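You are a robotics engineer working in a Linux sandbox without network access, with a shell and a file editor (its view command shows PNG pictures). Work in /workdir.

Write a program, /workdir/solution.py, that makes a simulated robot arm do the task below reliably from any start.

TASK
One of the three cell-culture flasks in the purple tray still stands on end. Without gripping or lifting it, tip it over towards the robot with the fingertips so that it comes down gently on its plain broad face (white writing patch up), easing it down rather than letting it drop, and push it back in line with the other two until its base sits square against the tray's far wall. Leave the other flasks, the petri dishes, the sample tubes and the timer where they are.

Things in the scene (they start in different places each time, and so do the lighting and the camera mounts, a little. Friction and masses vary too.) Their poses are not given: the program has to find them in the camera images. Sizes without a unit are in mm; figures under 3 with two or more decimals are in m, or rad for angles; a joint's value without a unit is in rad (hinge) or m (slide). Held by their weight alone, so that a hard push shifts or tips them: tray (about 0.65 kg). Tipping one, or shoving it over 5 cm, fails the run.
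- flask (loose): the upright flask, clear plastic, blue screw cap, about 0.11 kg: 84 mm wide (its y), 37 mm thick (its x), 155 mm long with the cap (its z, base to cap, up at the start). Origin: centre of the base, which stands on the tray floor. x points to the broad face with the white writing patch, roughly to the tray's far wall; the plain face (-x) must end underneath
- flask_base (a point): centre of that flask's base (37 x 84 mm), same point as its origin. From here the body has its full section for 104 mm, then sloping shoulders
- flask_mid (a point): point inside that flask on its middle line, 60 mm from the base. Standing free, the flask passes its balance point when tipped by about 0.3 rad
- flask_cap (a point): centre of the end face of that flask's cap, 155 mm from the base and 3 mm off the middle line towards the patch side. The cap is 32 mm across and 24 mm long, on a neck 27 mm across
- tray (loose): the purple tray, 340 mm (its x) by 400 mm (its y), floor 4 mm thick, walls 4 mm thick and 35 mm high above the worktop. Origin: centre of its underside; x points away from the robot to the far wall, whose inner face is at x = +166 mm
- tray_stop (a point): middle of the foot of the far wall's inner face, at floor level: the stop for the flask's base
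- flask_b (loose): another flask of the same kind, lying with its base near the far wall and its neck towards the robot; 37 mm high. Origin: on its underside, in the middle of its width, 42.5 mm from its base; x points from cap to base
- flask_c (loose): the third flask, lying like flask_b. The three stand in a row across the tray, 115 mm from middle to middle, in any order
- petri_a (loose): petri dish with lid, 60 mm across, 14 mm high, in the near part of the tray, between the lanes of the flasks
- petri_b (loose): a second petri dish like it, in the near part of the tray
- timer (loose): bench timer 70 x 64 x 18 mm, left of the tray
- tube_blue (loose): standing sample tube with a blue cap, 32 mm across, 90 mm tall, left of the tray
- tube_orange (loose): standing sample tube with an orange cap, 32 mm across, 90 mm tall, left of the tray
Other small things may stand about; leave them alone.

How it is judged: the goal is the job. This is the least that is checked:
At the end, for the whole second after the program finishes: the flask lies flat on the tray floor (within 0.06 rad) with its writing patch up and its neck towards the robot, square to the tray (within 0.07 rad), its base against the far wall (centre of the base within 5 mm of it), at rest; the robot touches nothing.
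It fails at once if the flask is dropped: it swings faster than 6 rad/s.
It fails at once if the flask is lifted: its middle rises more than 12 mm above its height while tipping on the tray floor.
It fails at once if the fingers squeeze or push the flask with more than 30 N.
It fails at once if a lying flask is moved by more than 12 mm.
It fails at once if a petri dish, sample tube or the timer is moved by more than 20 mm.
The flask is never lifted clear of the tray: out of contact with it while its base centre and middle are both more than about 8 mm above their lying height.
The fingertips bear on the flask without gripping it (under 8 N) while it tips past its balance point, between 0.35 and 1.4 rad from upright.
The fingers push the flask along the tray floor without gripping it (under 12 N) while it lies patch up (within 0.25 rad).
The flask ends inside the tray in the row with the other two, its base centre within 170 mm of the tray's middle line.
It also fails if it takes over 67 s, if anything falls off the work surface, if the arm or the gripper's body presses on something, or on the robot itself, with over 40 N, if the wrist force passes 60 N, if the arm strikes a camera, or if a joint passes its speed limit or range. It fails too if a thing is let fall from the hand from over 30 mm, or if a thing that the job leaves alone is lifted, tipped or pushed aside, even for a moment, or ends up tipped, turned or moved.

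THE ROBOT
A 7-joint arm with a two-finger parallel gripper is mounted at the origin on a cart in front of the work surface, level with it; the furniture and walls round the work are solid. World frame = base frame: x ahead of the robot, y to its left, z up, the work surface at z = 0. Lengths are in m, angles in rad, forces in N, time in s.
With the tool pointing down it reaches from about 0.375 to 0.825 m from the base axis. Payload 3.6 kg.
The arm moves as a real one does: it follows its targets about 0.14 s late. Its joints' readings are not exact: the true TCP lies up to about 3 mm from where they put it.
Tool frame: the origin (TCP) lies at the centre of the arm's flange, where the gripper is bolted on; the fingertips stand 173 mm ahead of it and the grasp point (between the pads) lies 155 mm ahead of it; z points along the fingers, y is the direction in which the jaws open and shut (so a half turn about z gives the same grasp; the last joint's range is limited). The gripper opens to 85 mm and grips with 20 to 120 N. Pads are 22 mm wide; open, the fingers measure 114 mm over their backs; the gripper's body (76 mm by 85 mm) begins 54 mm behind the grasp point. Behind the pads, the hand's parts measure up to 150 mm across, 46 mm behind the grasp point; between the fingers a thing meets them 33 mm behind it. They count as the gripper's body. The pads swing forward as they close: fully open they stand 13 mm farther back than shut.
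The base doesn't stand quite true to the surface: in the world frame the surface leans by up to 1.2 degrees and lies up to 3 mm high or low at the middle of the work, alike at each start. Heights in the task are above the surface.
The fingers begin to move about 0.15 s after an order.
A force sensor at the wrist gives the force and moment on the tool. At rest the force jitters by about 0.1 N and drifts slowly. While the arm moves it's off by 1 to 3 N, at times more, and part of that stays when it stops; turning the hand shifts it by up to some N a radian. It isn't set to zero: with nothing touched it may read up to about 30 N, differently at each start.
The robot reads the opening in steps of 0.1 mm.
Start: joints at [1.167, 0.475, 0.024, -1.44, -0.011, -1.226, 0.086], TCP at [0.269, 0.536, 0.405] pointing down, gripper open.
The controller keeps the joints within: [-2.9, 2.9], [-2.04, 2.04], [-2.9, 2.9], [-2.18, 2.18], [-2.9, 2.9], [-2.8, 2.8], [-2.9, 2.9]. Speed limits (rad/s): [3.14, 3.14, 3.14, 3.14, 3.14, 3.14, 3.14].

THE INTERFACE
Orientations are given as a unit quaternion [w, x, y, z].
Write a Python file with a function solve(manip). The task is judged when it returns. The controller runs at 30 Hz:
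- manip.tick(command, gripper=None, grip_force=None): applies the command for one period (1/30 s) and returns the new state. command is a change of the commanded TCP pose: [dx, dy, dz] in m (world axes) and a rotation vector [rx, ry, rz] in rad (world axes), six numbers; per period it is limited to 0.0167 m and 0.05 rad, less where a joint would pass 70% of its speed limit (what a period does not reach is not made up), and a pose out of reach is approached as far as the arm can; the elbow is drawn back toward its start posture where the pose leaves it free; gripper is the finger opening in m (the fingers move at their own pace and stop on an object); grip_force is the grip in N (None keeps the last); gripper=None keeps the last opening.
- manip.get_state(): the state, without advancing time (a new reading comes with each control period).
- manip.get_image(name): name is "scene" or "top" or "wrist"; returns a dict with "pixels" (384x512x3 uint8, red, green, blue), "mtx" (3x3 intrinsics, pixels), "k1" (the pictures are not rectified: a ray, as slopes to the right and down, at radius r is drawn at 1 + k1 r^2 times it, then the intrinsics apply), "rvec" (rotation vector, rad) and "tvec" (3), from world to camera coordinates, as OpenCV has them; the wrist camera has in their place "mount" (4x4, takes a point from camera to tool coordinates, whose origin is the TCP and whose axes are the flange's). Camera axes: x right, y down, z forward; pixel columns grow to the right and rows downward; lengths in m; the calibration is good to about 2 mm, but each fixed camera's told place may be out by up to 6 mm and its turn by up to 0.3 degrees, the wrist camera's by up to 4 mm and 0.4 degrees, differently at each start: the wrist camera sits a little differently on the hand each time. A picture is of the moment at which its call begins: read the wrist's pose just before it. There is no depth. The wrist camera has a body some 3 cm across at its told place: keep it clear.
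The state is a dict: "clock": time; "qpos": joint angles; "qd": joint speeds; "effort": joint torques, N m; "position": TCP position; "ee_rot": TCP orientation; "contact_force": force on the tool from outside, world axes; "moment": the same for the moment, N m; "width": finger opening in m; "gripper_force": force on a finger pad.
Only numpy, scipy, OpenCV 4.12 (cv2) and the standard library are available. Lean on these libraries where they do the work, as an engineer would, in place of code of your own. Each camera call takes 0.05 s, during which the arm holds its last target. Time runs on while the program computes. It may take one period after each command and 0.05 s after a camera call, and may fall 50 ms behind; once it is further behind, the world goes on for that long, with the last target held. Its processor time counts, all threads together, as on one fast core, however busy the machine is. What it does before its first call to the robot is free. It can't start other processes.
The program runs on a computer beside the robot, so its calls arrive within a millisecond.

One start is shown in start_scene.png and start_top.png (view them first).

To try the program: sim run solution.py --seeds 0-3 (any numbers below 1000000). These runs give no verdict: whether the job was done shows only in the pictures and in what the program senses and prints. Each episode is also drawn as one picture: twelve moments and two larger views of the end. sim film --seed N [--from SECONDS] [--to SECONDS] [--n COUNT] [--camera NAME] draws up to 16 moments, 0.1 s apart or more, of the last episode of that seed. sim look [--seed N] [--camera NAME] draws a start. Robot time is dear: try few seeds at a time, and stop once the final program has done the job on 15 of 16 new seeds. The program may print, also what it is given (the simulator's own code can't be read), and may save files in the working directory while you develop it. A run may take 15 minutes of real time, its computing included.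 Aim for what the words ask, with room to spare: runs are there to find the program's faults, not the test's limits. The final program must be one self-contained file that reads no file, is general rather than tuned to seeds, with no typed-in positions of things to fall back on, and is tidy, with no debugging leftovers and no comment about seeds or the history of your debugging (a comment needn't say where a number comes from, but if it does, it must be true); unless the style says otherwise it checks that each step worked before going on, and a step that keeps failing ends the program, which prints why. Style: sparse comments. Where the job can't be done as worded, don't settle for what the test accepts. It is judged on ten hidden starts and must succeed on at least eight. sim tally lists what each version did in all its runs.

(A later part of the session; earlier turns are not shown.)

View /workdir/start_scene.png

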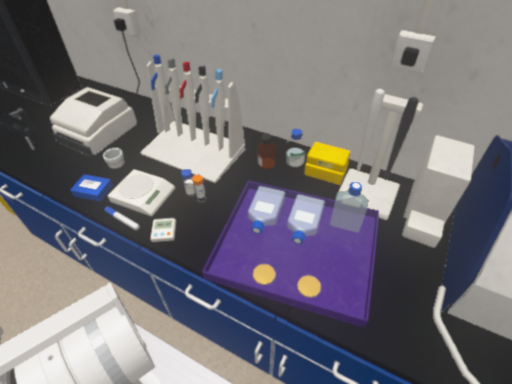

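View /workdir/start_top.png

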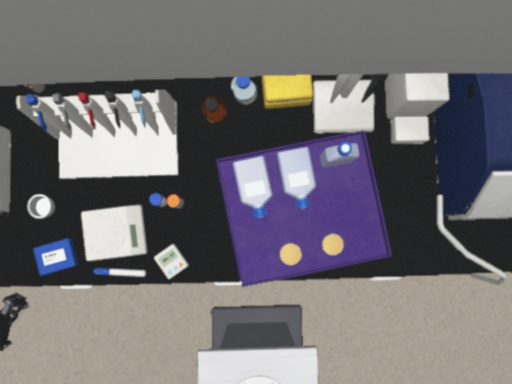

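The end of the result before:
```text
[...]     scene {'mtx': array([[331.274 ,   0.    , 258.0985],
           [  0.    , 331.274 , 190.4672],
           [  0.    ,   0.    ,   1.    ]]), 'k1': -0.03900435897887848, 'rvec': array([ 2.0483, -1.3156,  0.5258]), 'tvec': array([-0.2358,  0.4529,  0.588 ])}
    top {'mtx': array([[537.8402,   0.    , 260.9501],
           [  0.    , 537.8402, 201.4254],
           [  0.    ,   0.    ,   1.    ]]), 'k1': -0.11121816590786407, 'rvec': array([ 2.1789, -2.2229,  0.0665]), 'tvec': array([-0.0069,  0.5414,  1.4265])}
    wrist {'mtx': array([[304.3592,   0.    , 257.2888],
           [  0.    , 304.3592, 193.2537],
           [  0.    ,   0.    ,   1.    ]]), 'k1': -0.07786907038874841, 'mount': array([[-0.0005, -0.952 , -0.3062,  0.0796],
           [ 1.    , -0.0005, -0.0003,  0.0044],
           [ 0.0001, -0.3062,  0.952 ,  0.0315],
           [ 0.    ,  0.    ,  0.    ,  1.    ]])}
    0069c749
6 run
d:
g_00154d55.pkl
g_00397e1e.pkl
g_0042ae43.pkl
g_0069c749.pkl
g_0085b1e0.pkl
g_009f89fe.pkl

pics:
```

```bash
cd /workdir; i=0; for t in 00397e1e 009f89fe 00154d55 0085b1e0 0042ae43 0069c749; do mv d/g_$t.pkl d/g$i.pkl; i=$((i+1)); done
cat > m.py <<'E'
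import pickle,cv2,numpy as np
D=[pickle.load(open(f'd/g{i}.pkl','rb')) for i in range(6)]
def mos(ims,n=3): return np.vstack([np.hstack(ims[i:i+n]) for i in range(0,len(ims),n)])[:,:,::-1]
cv2.imwrite('pics/top.png',mos([cv2.resize(d['top']['pixels'][70:310,170:430],None,fx=2.5,fy=2.5,interpolation=cv2.INTER_CUBIC) for d in D]))
cv2.imwrite('pics/scene.png',mos([cv2.resize(d['scene']['pixels'][100:340,170:430],None,fx=2.5,fy=2.5,interpolation=cv2.INTER_CUBIC) for d in D]))
cv2.imwrite('pics/wrist.png',mos([d['wrist']['pixels'] for d in D]))
for d in D:
  for n in('top','scene'):
    R=cv2.Rodrigues(d[n]['rvec'])[0];print(n,-R.T@d[n]['tvec'])
E
python3 m.py
```

View /workdir/pics/top.png

View /workdir/pics/scene.png

View /workdir/pics/wrist.png

```text
top [0.49378754 0.009537   1.42803718]
scene [ 0.0174573  -0.28412647  0.73286326]
top [ 4.93501891e-01 -1.18444022e-03  1.42363127e+00]
scene [ 0.03366311 -0.26572434  0.73517939]
top [ 0.48017738 -0.00850783  1.45274006]
scene [ 0.01291242 -0.28436659  0.7415214 ]
top [ 0.49535547 -0.00896995  1.44744825]
scene [ 0.02252327 -0.27266161  0.74557089]
top [ 0.49533774 -0.00201073  1.42013754]
scene [ 0.02864205 -0.26112205  0.75662248]
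top [ 0.46916564 -0.0022259   1.45190651]
scene [ 0.02250101 -0.25607814  0.73508539]
```

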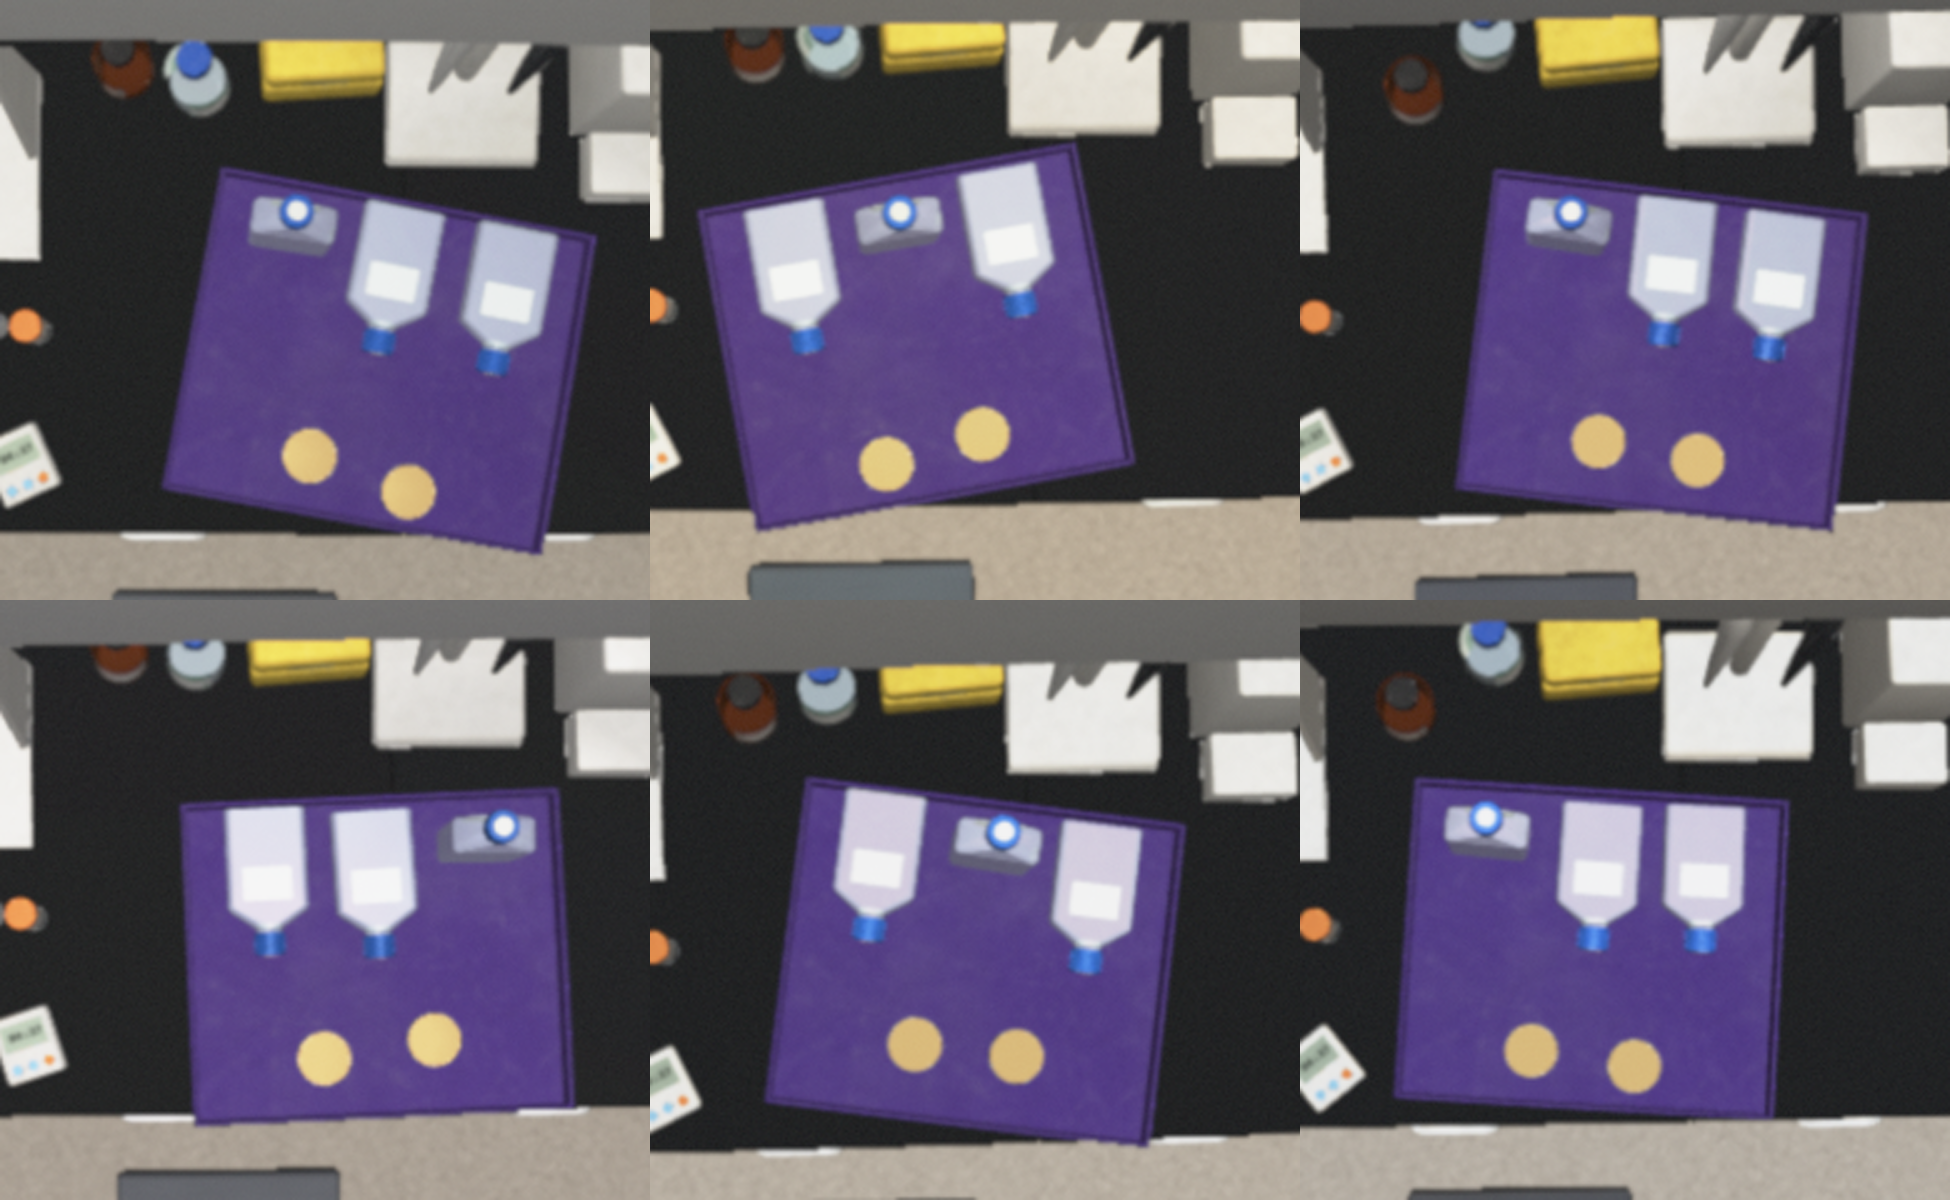

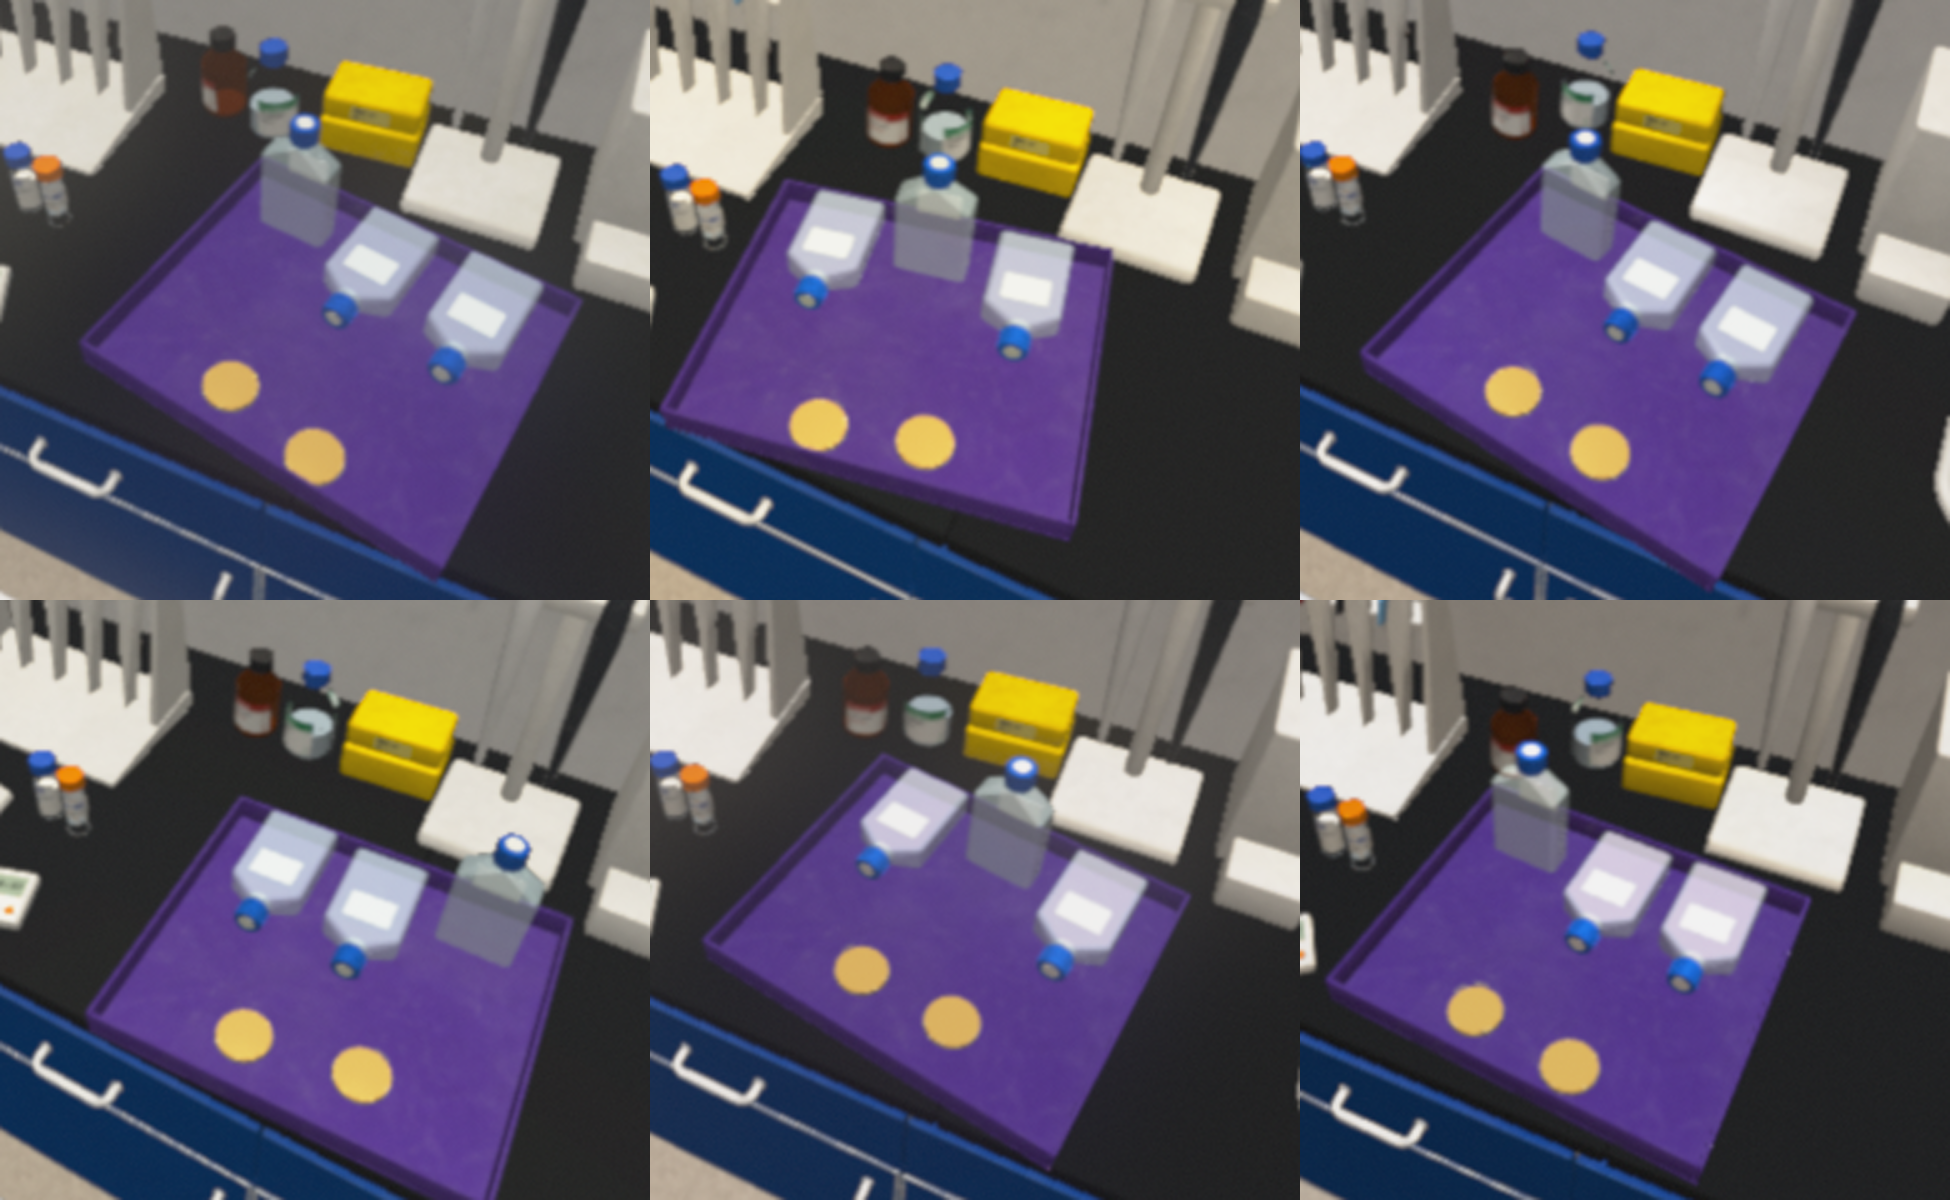

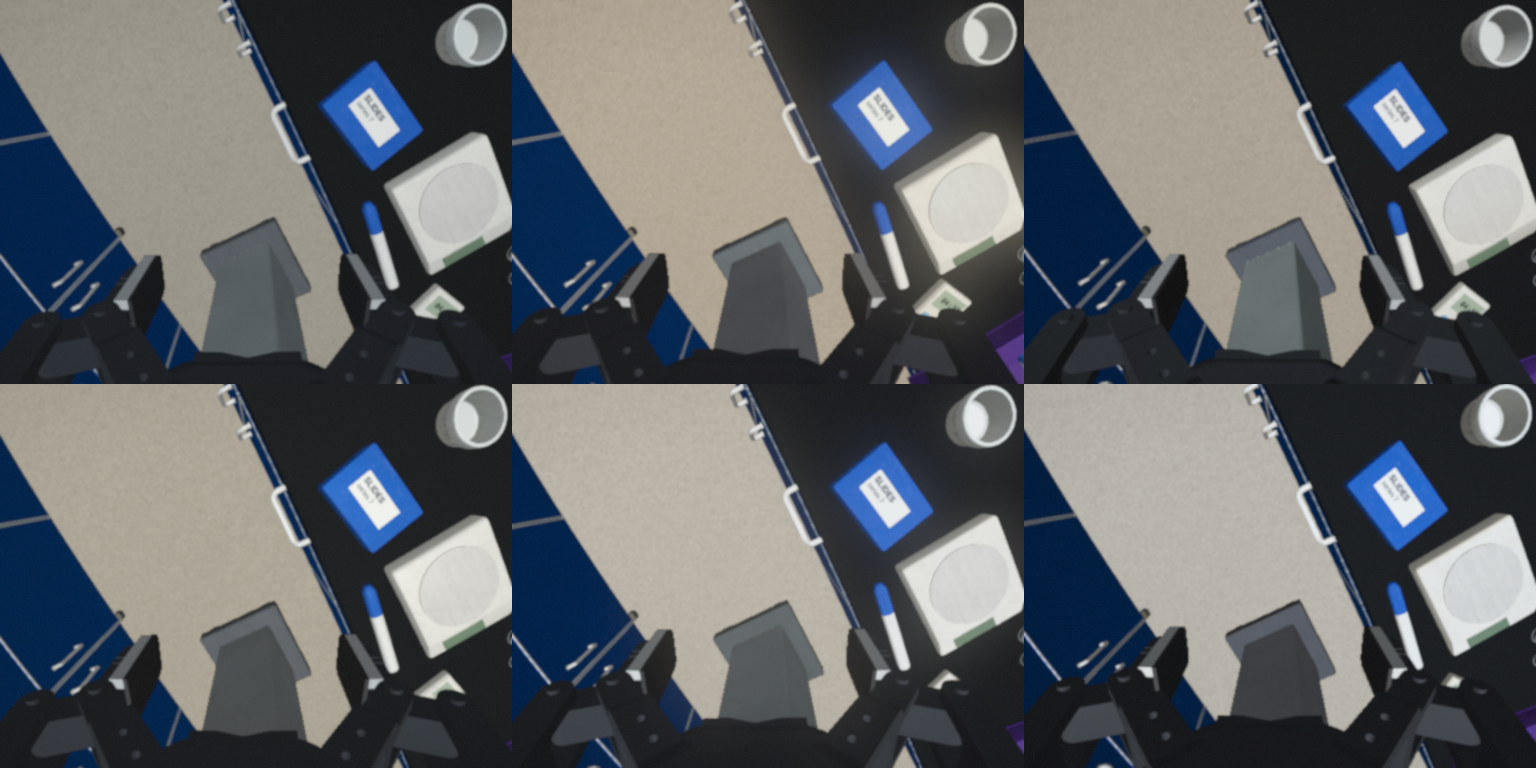

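```bash
cd /workdir; cat > ex1.py <<'E'
import numpy as np, pickle
from scipy.spatial.transform import Rotation as Ro
def rot(s): return Ro.from_quat(s['ee_rot'],scalar_first=True)
def solve(m):
    s=m.get_state(); P=[s['position'].copy(),rot(s)]; log=[]; ims=[]
    def go(p,R,T,g=None):
        p0,R0=P; n=int(T*30); rv=(R*R0.inv()).as_rotvec(); dp=np.array(p)-p0; u0=0
        for i in range(1,n+16):
            t=min(1,i/n); u=t**3*(10-15*t+6*t*t)
            s=m.tick(np.r_[dp,rv]*(u-u0),gripper=g); u0=u; s['cmd']=p0+dp*u; log.append(s)
        P[:]=np.array(p),R
        print(np.round(s['position']-p,4),np.round((rot(s)*R.inv()).as_rotvec(),4),np.round(s['qpos'],2),np.round(s['contact_force'],2))
        ims.append(dict(s=m.get_state(),**{n:m.get_image(n) for n in('wrist','scene','top')}))
    def down(yaw): return Ro.from_euler('z',yaw)*Ro.from_euler('x',np.pi)
    go([.5,.05,.45],down(0),3)
    go([.52,-.03,.40],down(0),1.5,0.04)
    go([.6,-.03,.40],down(1.4),2.5)
    go([.58,.09,.37],Ro.from_euler('x',-.6)*down(1.4),2)
    go([.45,.09,.30],Ro.from_euler('y',-.5)*Ro.from_euler('x',-.6)*down(1.4),2)
    go([.5,-.1,.45],down(0),2.5)
    go([.33,-.26,.62],down(0),2.5)
    go([.33,-.26,.62],down(0),.6,0.0)
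    go([.33,-.26,.62],down(-1.5),2,0.04)
    pickle.dump((log,ims),open('d/ex1.pkl','wb'))
E
sim run ex1.py --seeds 0; cat > m.py <<'E'
import pickle,cv2,numpy as np
log,D=pickle.load(open('d/ex1.pkl','rb'))
def mos(ims,n=3): return np.vstack([np.hstack(ims[i:i+n]) for i in range(0,len(ims),n)])[:,:,::-1]
cv2.imwrite('pics/wrist.png',mos([d['wrist']['pixels'] for d in D]))
cv2.imwrite('pics/scene.png',mos([d['scene']['pixels'] for d in D]))
E
python3 m.py; ls pics
```

View /workdir/pics/wrist.png

View /workdir/pics/scene.png

```text
seed 0: ran (25.75 s)
  peaks (forces smoothed over 0.04 s; joint_speed as a share of its limit): {'wrist_N': 1.07, 'joint_speed': 0.44}
  printed:
    [ 0.0042 -0.0014  0.0004] [-0.0046 -0.0004 -0.0042] [ 0.38  0.32 -0.26 -1.58  0.08 -1.25  0.12] [  9.19   9.04 -19.89]
    [ 0.004  -0.0015 -0.0013] [-0.0045  0.002  -0.0041] [ 0.15  0.37 -0.16 -1.63  0.06 -1.14 -0.02] [  8.95   8.87 -19.66]
    [ 0.0035 -0.0018  0.0004] [ 0.0002 -0.0044 -0.0044] [-0.06  0.47  0.13 -1.46 -0.06 -1.21 -1.32] [  4.58  11.93 -19.74]
    [ 0.0028 -0.0023 -0.0002] [-0.0019 -0.0033 -0.0022] [ 0.43  0.57 -0.14 -1.55 -0.52 -1.27 -0.87] [  4.25  10.95 -22.62]
    [ 0.0035 -0.0016  0.0004] [ 0.0011 -0.0064 -0.0008] [ 0.85  0.49 -0.51 -2.12 -0.96 -0.64 -0.03] [  5.83  11.18 -21.77]
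    [ 0.0044 -0.0015  0.0007] [-0.0041 -0.0015 -0.0043] [ 0.07  0.33 -0.24 -1.56  0.08 -1.26 -0.17] [  8.78   8.87 -19.8 ]
    [ 0.0039 -0.0019  0.0017] [-0.0061 -0.004  -0.0041] [-0.37  0.09 -0.2  -1.41  0.01 -1.64 -0.57] [  9.11   8.68 -19.73]
    [ 0.0035 -0.0017  0.0004] [-0.0043 -0.0012 -0.0046] [-0.42  0.08 -0.15 -1.43  0.01 -1.64 -0.56] [  9.44   9.1  -19.78]
    [ 0.0036 -0.0017  0.0002] [-0.0012  0.0044 -0.0049] [-0.44  0.08 -0.13 -1.43  0.01 -1.64  0.94] [  6.73   3.32 -20.  ]
seed 0 drawn, picture: /workdir/pics/film_7_0.png
1 run
film_7_0.png
scene.png
top.png
wrist.png
```

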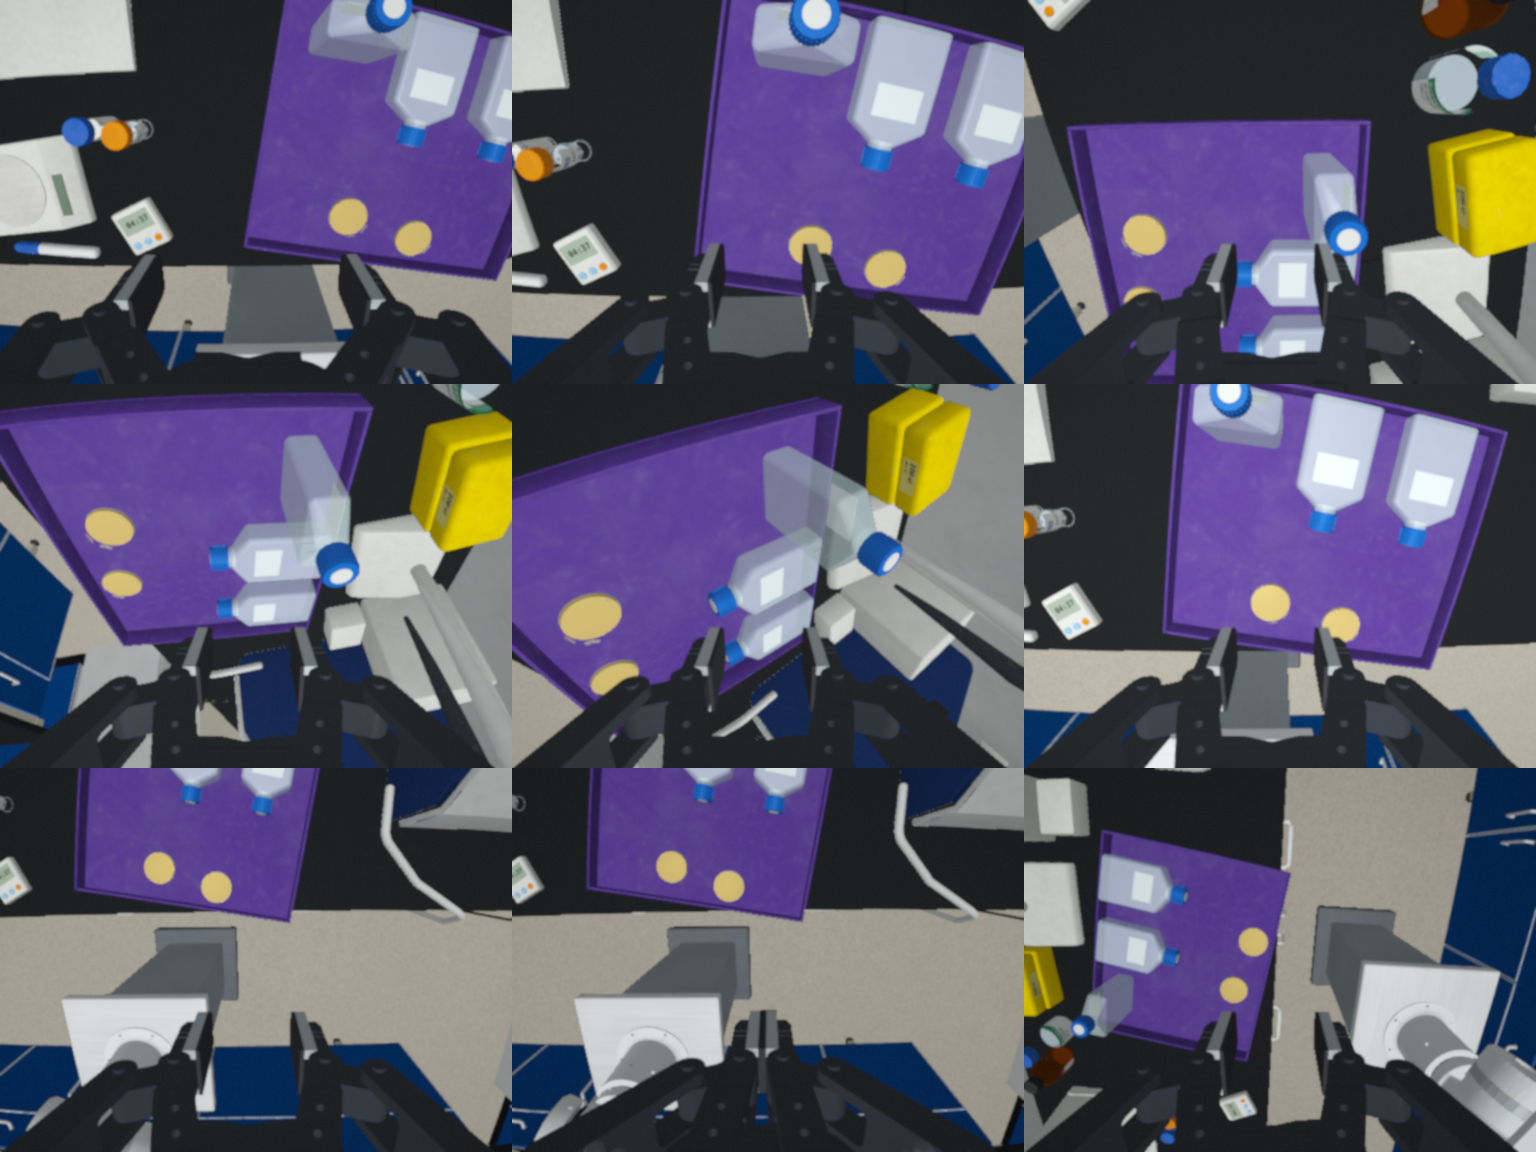

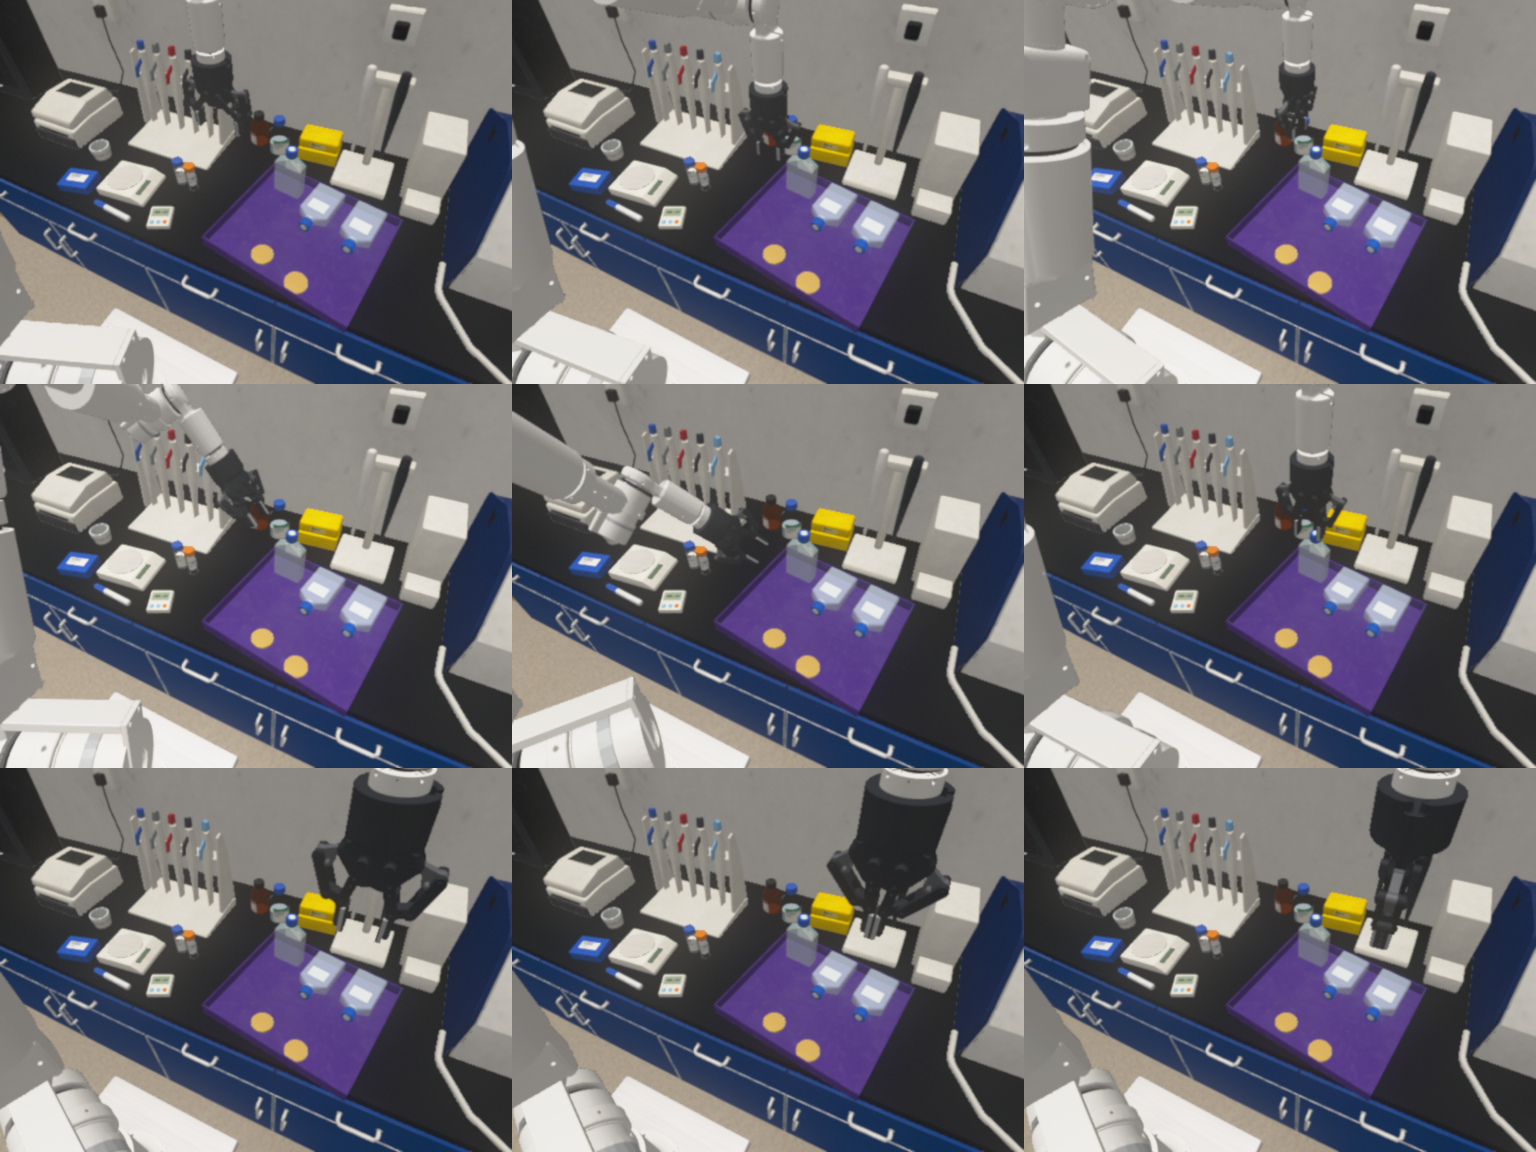

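```bash
cd /workdir; cat > kin.py <<'E'
import pickle,numpy as np
from scipy.spatial.transform import Rotation as Ro
from scipy.optimize import least_squares
AX=[(0,0,1),(0,1,0),(0,0,1),(0,-1,0),(0,0,1),(0,-1,0),(0,0,1)]
def fk(q,off,AX=AX,all=False):
    R=np.eye(3);p=np.zeros(3);ps=[]
    for i in range(7):
        p=p+R@off[i];ps.append(p); R=R@Ro.from_rotvec(np.array(AX[i])*q[i]).as_matrix()
    p=p+R@off[7]
    return (p,R,ps) if all else (p,R)
if __name__=='__main__':
    np.set_printoptions(precision=4,suppress=True,linewidth=150)
    log,D=pickle.load(open('d/ex1.pkl','rb'))
    L=log[::10]
    for s in L[::8]: print((Ro.from_matrix(fk(s['qpos'],np.zeros((8,3)))[1]).inv()*Ro.from_quat(s['ee_rot'],scalar_first=True)).as_rotvec())
    def mk(x):
        o=np.zeros((8,3)); o[1]=x[0],x[1],x[2]; o[3]=x[3],x[4],x[5]; o[4,0]=x[6]; o[5]=x[7],x[8],x[9]; o[6,0]=x[10]; o[7,2]=x[11];o[6,1]=x[12]; return o
    r=least_squares(lambda x:np.concatenate([fk(s['qpos'],mk(x))[0]-s['position'] for s in L]),np.zeros(13))
    print(mk(r.x),np.abs(r.fun).max())
    for i in list(range(0,14))+list(range(85,108,2))+list(range(140,166,2)): print(i,(log[i]['position']-log[i]['cmd'])*1e3,log[i]['contact_force'],log[i]['width'],log[i]['gripper_force'])
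E
python3 kin.py; python3 -c "import matplotlib"
```

```text
[-0.      0.      3.1412]
[-0.      0.      3.1412]
[0.     0.     3.1412]
[-0.     -0.      3.1412]
[-0.     -0.      3.1412]
[-0.      0.      3.1412]
[0.     0.     3.1412]
[-0.      0.      3.1412]
[0.     0.     3.1412]
[[ 0.      0.      0.    ]
 [ 0.      0.0709  0.2478]
 [ 0.      0.      0.    ]
 [ 0.     -0.0607  0.4887]
 [-0.      0.      0.    ]
 [ 0.      0.4847  0.396 ]
 [ 0.     -0.5406  0.    ]
 [ 0.      0.      0.1431]] 4.3644199365644454e-11
0 [-0.0887  0.0551  0.0032] [  6.3716  11.8414 -19.774 ] 0.085455 0.0
1 [-0.2329  0.1632  0.0051] [  5.7069  12.1657 -19.8637] 0.085455 0.0
2 [-0.1892  0.2276  0.015 ] [  5.9071  11.7004 -19.6671] 0.085455 0.0
3 [-0.2559  0.4306  0.01  ] [  5.9104  11.5689 -19.6494] 0.085455 0.0
4 [-0.5402  0.8435 -0.0026] [  5.8675  12.0082 -19.6361] 0.085455 0.0
5 [-0.8014  1.356   0.0284] [  5.3707  12.0047 -20.0064] 0.085455 0.0
6 [-1.0693  2.0017  0.0946] [  5.5357  11.857  -20.003 ] 0.085455 0.0
7 [-1.371   2.7858  0.2354] [  5.5359  11.807  -20.044 ] 0.085455 0.0
8 [-1.5071  3.6194  0.4688] [  5.2417  11.8777 -19.792 ] 0.085455 0.0
9 [-1.4599  4.561   0.8218] [  5.3305  12.1139 -19.8395] 0.085455 0.0
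10 [-1.3611  5.6104  1.2121] [  5.4251  12.6443 -19.2404] 0.085455 0.0
11 [-1.3342  6.6085  1.2919] [  5.4275  12.32   -19.1647] 0.085455 0.0
12 [-1.3943  7.5501  1.1287] [  5.723   12.2142 -19.5383] 0.085455 0.0
13 [-1.6048  8.3481  0.883 ] [  5.5286  12.144  -19.9104] 0.085455 0.0
85 [ 1.1601 -0.1191  0.2489] [  9.068    8.726  -19.7735] 0.085455 0.0
87 [ 2.0669 -0.8367  0.2427] [  9.5412   8.8729 -19.8892] 0.085455 0.0
89 [ 2.7524 -1.3419  0.1893] [  9.2594   8.2484 -19.6878] 0.085455 0.0
91 [ 3.3047 -1.4249 -0.1047] [  9.415    8.9633 -19.8084] 0.085455 0.0
93 [ 3.829  -1.2896 -0.4123] [  9.2256   8.9397 -20.175 ] 0.085455 0.0
95 [ 4.3429 -1.1103 -0.6987] [  9.1959   8.5998 -19.9068] 0.085455 0.0
97 [ 4.7353 -0.9692 -0.6928] [  9.5855   8.9351 -19.7886] 0.085455 0.0
99 [ 4.8963 -0.9944 -0.0944] [  9.3386   8.7571 -20.0126] 0.085455 0.0
101 [ 4.7374 -1.1202  0.3431] [  9.1507   8.698  -19.6993] 0.085455 0.0
103 [ 4.3605 -1.2896  0.402 ] [  8.9321   8.9632 -19.9984] 0.085455 0.0
105 [ 3.7527 -1.633   0.4903] [  9.1211   8.9793 -19.878 ] 0.085455 0.0
107 [ 3.6331 -1.4568  0.5958] [  9.1746   8.9083 -20.1557] 0.085455 0.0
140 [1.5317 2.3703 5.1399] [  9.4502   8.1487 -20.293 ] 0.03996 0.0
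142 [1.8474 0.6502 4.0618] [  9.526    8.8323 -19.7026] 0.03996 0.0
144 [2.3615 0.0429 2.95  ] [  9.6181   8.6523 -19.9127] 0.03996 0.0
146 [ 2.7601 -0.6767  1.9421] [  9.1214   8.5088 -19.8874] 0.03996 0.0
148 [ 3.0842 -1.1924  1.1257] [  8.9164   8.7472 -19.9814] 0.03996 0.0
150 [ 3.3282 -1.5476  0.6672] [  9.1695   8.5036 -19.9617] 0.03996 0.0
152 [ 3.5124 -1.5976  0.2839] [  8.9749   8.1546 -19.7142] 0.03996 0.0
154 [ 3.6628 -1.5122 -0.1009] [  9.1312   8.6713 -19.9621] 0.03996 0.0
156 [ 3.7877 -1.4395 -0.4778] [  9.3247   8.9658 -19.6867] 0.03996 0.0
158 [ 3.8996 -1.402  -0.8465] [  9.095    8.7764 -19.6557] 0.03996 0.0
160 [ 4.0044 -1.4022 -1.2024] [  8.9352   8.517  -19.6139] 0.03996 0.0
162 [ 4.0729 -1.4168 -1.4971] [  9.2185   8.7382 -19.9957] 0.03996 0.0
164 [ 4.0122 -1.4724 -1.2797] [  8.9545   8.8658 -19.6614] 0.03996 0.0
Traceback (most recent call last):
  File "<string>", line 1, in <module>
    import matplotlib
ModuleNotFoundError: No module named 'matplotlib'
```

```bash
cd /workdir; cat > reach.py <<'E'
from kin import *
import cv2
np.set_printoptions(precision=3,suppress=True,linewidth=170)
OFF=np.zeros((8,3));OFF[1]=0,.0709,.2478;OFF[3]=0,-.0607,.4887;OFF[5]=0,-.0559,.396;OFF[7,2]=.1431
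def ik(p,R,q3):
    def f(x):
        q=np.insert(x,2,q3);a,B=fk(q,OFF);return np.r_[a-p,.3*(B[:,2]-R[:,2])]
    r=least_squares(f,[np.arctan2(p[1],p[0]),.6,-2,0,-.7,0]);return np.insert(r.x,2,q3)
if __name__=='__main__':
  for i in range(6):
    c=pickle.load(open(f'd/g{i}.pkl','rb'))['top'];h=cv2.cvtColor(c['pixels'],cv2.COLOR_RGB2HSV)
    m=cv2.inRange(h,(122,80,35),(145,255,255));k=max(cv2.findContours(m,0,1)[0],key=cv2.contourArea).astype(float)
    u=cv2.undistortPoints(k,c['mtx'],np.array([c['k1'],0,0,0]))[:,0];R=cv2.Rodrigues(c['rvec'])[0];o=-R.T@c['tvec'];d=np.c_[u,np.ones(len(u))]@R
    P=o+d*((.035-o[2])/d[:,2:]);print(cv2.minAreaRect((P[:,:2]*1e3).astype('f4')))
  for tip in[(.43,-.02),(.46,-.02),(.43,-.14),(.43,-.25)]:
    print(tip)
    for g in(-45,-35,-25,0,25,35,45):
        out=[]
        for b in(15,25,35):
            R=(Ro.from_euler('y',-b,degrees=True)*Ro.from_euler('x',180-g,degrees=True)).as_matrix()
            p=np.r_[tip,.015]+R@[.02,0,-.171]
            qs=[ik(p,R,q3) for q3 in(-.6,0,.6)]
            out.append('b%d q4 %s q5,6 %s'%(b,np.array([q[3] for q in qs]).round(2),qs[1][4:6].round(2)))
        print(g,*out)
E
python3 reach.py
```

```text
((517.3331298828125, -161.39968872070312), (406.3806457519531, 344.8896179199219), 79.95559692382812)
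((506.33251953125, -58.669525146484375), (343.7845764160156, 403.8779602050781), 9.295031547546387)
((507.91888427734375, -156.3309326171875), (406.8044738769531, 345.2851867675781), 81.6025390625)
((499.8145751953125, -172.3577880859375), (341.4476013183594, 407.69464111328125), 1.898314356803894)
((518.5421142578125, -122.99444580078125), (404.46246337890625, 343.7428894042969), 81.19268035888672)
((519.033203125, -85.52352905273438), (405.0062255859375, 344.4145812988281), 85.45260620117188)
(0.43, -0.02)
-45 b15 q4 [-1.86 -1.95 -2.07] q5,6 [ 0.99 -1.01] b25 q4 [-1.93 -2.02 -2.13] q5,6 [ 1.13 -0.99] b35 q4 [-2.   -2.09 -2.19] q5,6 [ 1.26 -1.02]
-35 b15 q4 [-1.93 -2.03 -2.15] q5,6 [ 0.98 -0.82] b25 q4 [-2.03 -2.11 -2.22] q5,6 [ 1.19 -0.8 ] b35 q4 [-2.11 -2.19 -2.28] q5,6 [ 1.41 -0.85]
-25 b15 q4 [-1.99 -2.09 -2.22] q5,6 [ 0.94 -0.63] b25 q4 [-2.1  -2.19 -2.29] q5,6 [ 1.28 -0.6 ] b35 q4 [-2.21 -2.29 -2.62] q5,6 [ 1.61 -0.68]
0 b15 q4 [-2.09 -2.31 -2.51] q5,6 [-0.15 -0.12] b25 q4 [-2.21 -2.4  -2.37] q5,6 [0.24 0.14] b35 q4 [-2.55 -2.55 -2.57] q5,6 [0.11 0.51]
25 b15 q4 [-2.24 -2.38 -2.46] q5,6 [-1.36 -0.5 ] b25 q4 [-2.16 -2.5  -2.58] q5,6 [-1.9  -0.56] b35 q4 [-2.26 -2.59 -2.68] q5,6 [-2.25 -0.75]
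35 b15 q4 [-2.2  -2.32 -2.41] q5,6 [-1.26 -0.69] b25 q4 [-2.35 -2.43 -2.52] q5,6 [-1.6  -0.73] b35 q4 [-2.43 -2.52 -2.6 ] q5,6 [-1.87 -0.85]
45 b15 q4 [-2.13 -2.25 -2.34] q5,6 [-1.18 -0.87] b25 q4 [-2.25 -2.34 -2.43] q5,6 [-1.39 -0.89] b35 q4 [-2.34 -2.42 -2.5 ] q5,6 [-1.57 -0.95]
(0.46, -0.02)
-45 b15 q4 [-1.79 -1.88 -2.  ] q5,6 [ 0.98 -1.03] b25 q4 [-1.87 -1.96 -2.07] q5,6 [ 1.13 -1.  ] b35 q4 [-1.94 -2.02 -2.13] q5,6 [ 1.27 -1.02]
-35 b15 q4 [-1.86 -1.96 -2.08] q5,6 [ 0.96 -0.84] b25 q4 [-1.96 -2.05 -2.15] q5,6 [ 1.18 -0.81] b35 q4 [-2.05 -2.13 -2.22] q5,6 [ 1.4  -0.84]
-25 b15 q4 [-1.92 -2.02 -2.16] q5,6 [ 0.91 -0.64] b25 q4 [-2.03 -2.12 -2.23] q5,6 [ 1.24 -0.6 ] b35 q4 [-2.14 -2.22 -2.56] q5,6 [ 1.59 -0.66]
0 b15 q4 [-2.02 -2.23 -2.43] q5,6 [-0.1  -0.17] b25 q4 [-2.13 -2.25 -2.53] q5,6 [0.8  0.01] b35 q4 [-2.48 -2.48 -2.49] q5,6 [0.11 0.45]
25 b15 q4 [-2.14 -2.3  -2.39] q5,6 [-1.29 -0.51] b25 q4 [-2.33 -2.43 -2.51] q5,6 [-1.83 -0.55] b35 q4 [-2.19 -2.52 -2.61] q5,6 [-2.22 -0.71]
35 b15 q4 [-2.12 -2.25 -2.34] q5,6 [-1.23 -0.71] b25 q4 [-2.28 -2.36 -2.45] q5,6 [-1.57 -0.72] b35 q4 [-2.37 -2.45 -2.54] q5,6 [-1.85 -0.83]
45 b15 q4 [-2.06 -2.18 -2.27] q5,6 [-1.16 -0.89] b25 q4 [-2.18 -2.27 -2.36] q5,6 [-1.38 -0.89] b35 q4 [-2.27 -2.36 -2.44] q5,6 [-1.57 -0.95]
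(0.43, -0.14)
-45 b15 q4 [-1.66 -1.76 -1.89] q5,6 [ 0.81 -1.16] b25 q4 [-1.73 -1.83 -1.95] q5,6 [ 0.92 -1.13] b35 q4 [-1.79 -1.88 -2.  ] q5,6 [ 1.04 -1.14]
-35 b15 q4 [-1.76 -1.86 -1.99] q5,6 [ 0.79 -0.97] b25 q4 [-1.84 -1.94 -2.06] q5,6 [ 0.96 -0.94] b35 q4 [-1.91 -2.   -2.11] q5,6 [ 1.13 -0.95]
-25 b15 q4 [-1.85 -1.96 -2.09] q5,6 [ 0.77 -0.77] b25 q4 [-1.94 -2.04 -2.16] q5,6 [ 1.01 -0.73] b35 q4 [-2.03 -2.11 -2.21] q5,6 [ 1.27 -0.77]
0 b15 q4 [-2.03 -2.19 -2.44] q5,6 [ 0.28 -0.23] b25 q4 [-2.14 -2.22 -2.32] q5,6 [ 1.25 -0.17] b35 q4 [-2.27 -2.36 -2.55] q5,6 [ 2.16 -0.41]
25 b15 q4 [-2.27 -2.42 -2.51] q5,6 [-1.78 -0.42] b25 q4 [-2.24 -2.51 -2.61] q5,6 [-2.38 -0.53] b35 q4 [-2.42 -2.42 -2.71] q5,6 [0.88 0.63]
35 b15 q4 [-2.33 -2.41 -2.49] q5,6 [-1.68 -0.63] b25 q4 [-2.16 -2.5  -2.59] q5,6 [-2.07 -0.72] b35 q4 [-2.29 -2.59 -2.68] q5,6 [-2.35 -0.9 ]
45 b15 q4 [-2.29 -2.37 -2.45] q5,6 [-1.56 -0.82] b25 q4 [-2.37 -2.46 -2.54] q5,6 [-1.82 -0.88] b35 q4 [-2.18 -2.53 -2.62] q5,6 [-2.03 -1.01]
(0.43, -0.25)
-45 b15 q4 [-1.43 -1.54 -1.67] q5,6 [ 0.69 -1.31] b25 q4 [-1.49 -1.6  -1.73] q5,6 [ 0.79 -1.28] b35 q4 [-1.55 -1.65 -1.77] q5,6 [ 0.89 -1.28]
-35 b15 q4 [-1.54 -1.65 -1.79] q5,6 [ 0.67 -1.12] b25 q4 [-1.62 -1.72 -1.85] q5,6 [ 0.81 -1.08] b35 q4 [-1.68 -1.78 -1.9 ] q5,6 [ 0.95 -1.08]
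-25 b15 q4 [-1.65 -1.77 -1.91] q5,6 [ 0.64 -0.91] b25 q4 [-1.74 -1.84 -1.98] q5,6 [ 0.84 -0.87] b35 q4 [-1.81 -1.9  -2.02] q5,6 [ 1.05 -0.89]
0 b15 q4 [-1.9  -2.04 -2.26] q5,6 [ 0.37 -0.36] b25 q4 [-1.99 -2.09 -2.35] q5,6 [ 0.98 -0.3 ] b35 q4 [-2.09 -2.17 -2.45] q5,6 [ 1.63 -0.42]
25 b15 q4 [-2.16 -2.37 -2.46] q5,6 [-2.06 -0.35] b25 q4 [-2.3  -2.23 -2.55] q5,6 [1.08 0.34] b35 q4 [-2.41 -2.4  -2.45] q5,6 [0.5 0.6]
35 b15 q4 [-2.05 -2.39 -2.47] q5,6 [-2.   -0.58] b25 q4 [-2.2  -2.47 -2.57] q5,6 [-2.42 -0.68] b35 q4 [-2.35 -2.36 -2.64] q5,6 [0.83 0.75]
45 b15 q4 [-2.29 -2.38 -2.47] q5,6 [-1.9  -0.79] b25 q4 [-2.13 -2.46 -2.55] q5,6 [-2.18 -0.89] b35 q4 [-2.25 -2.53 -2.62] q5,6 [-2.4  -1.05]
```

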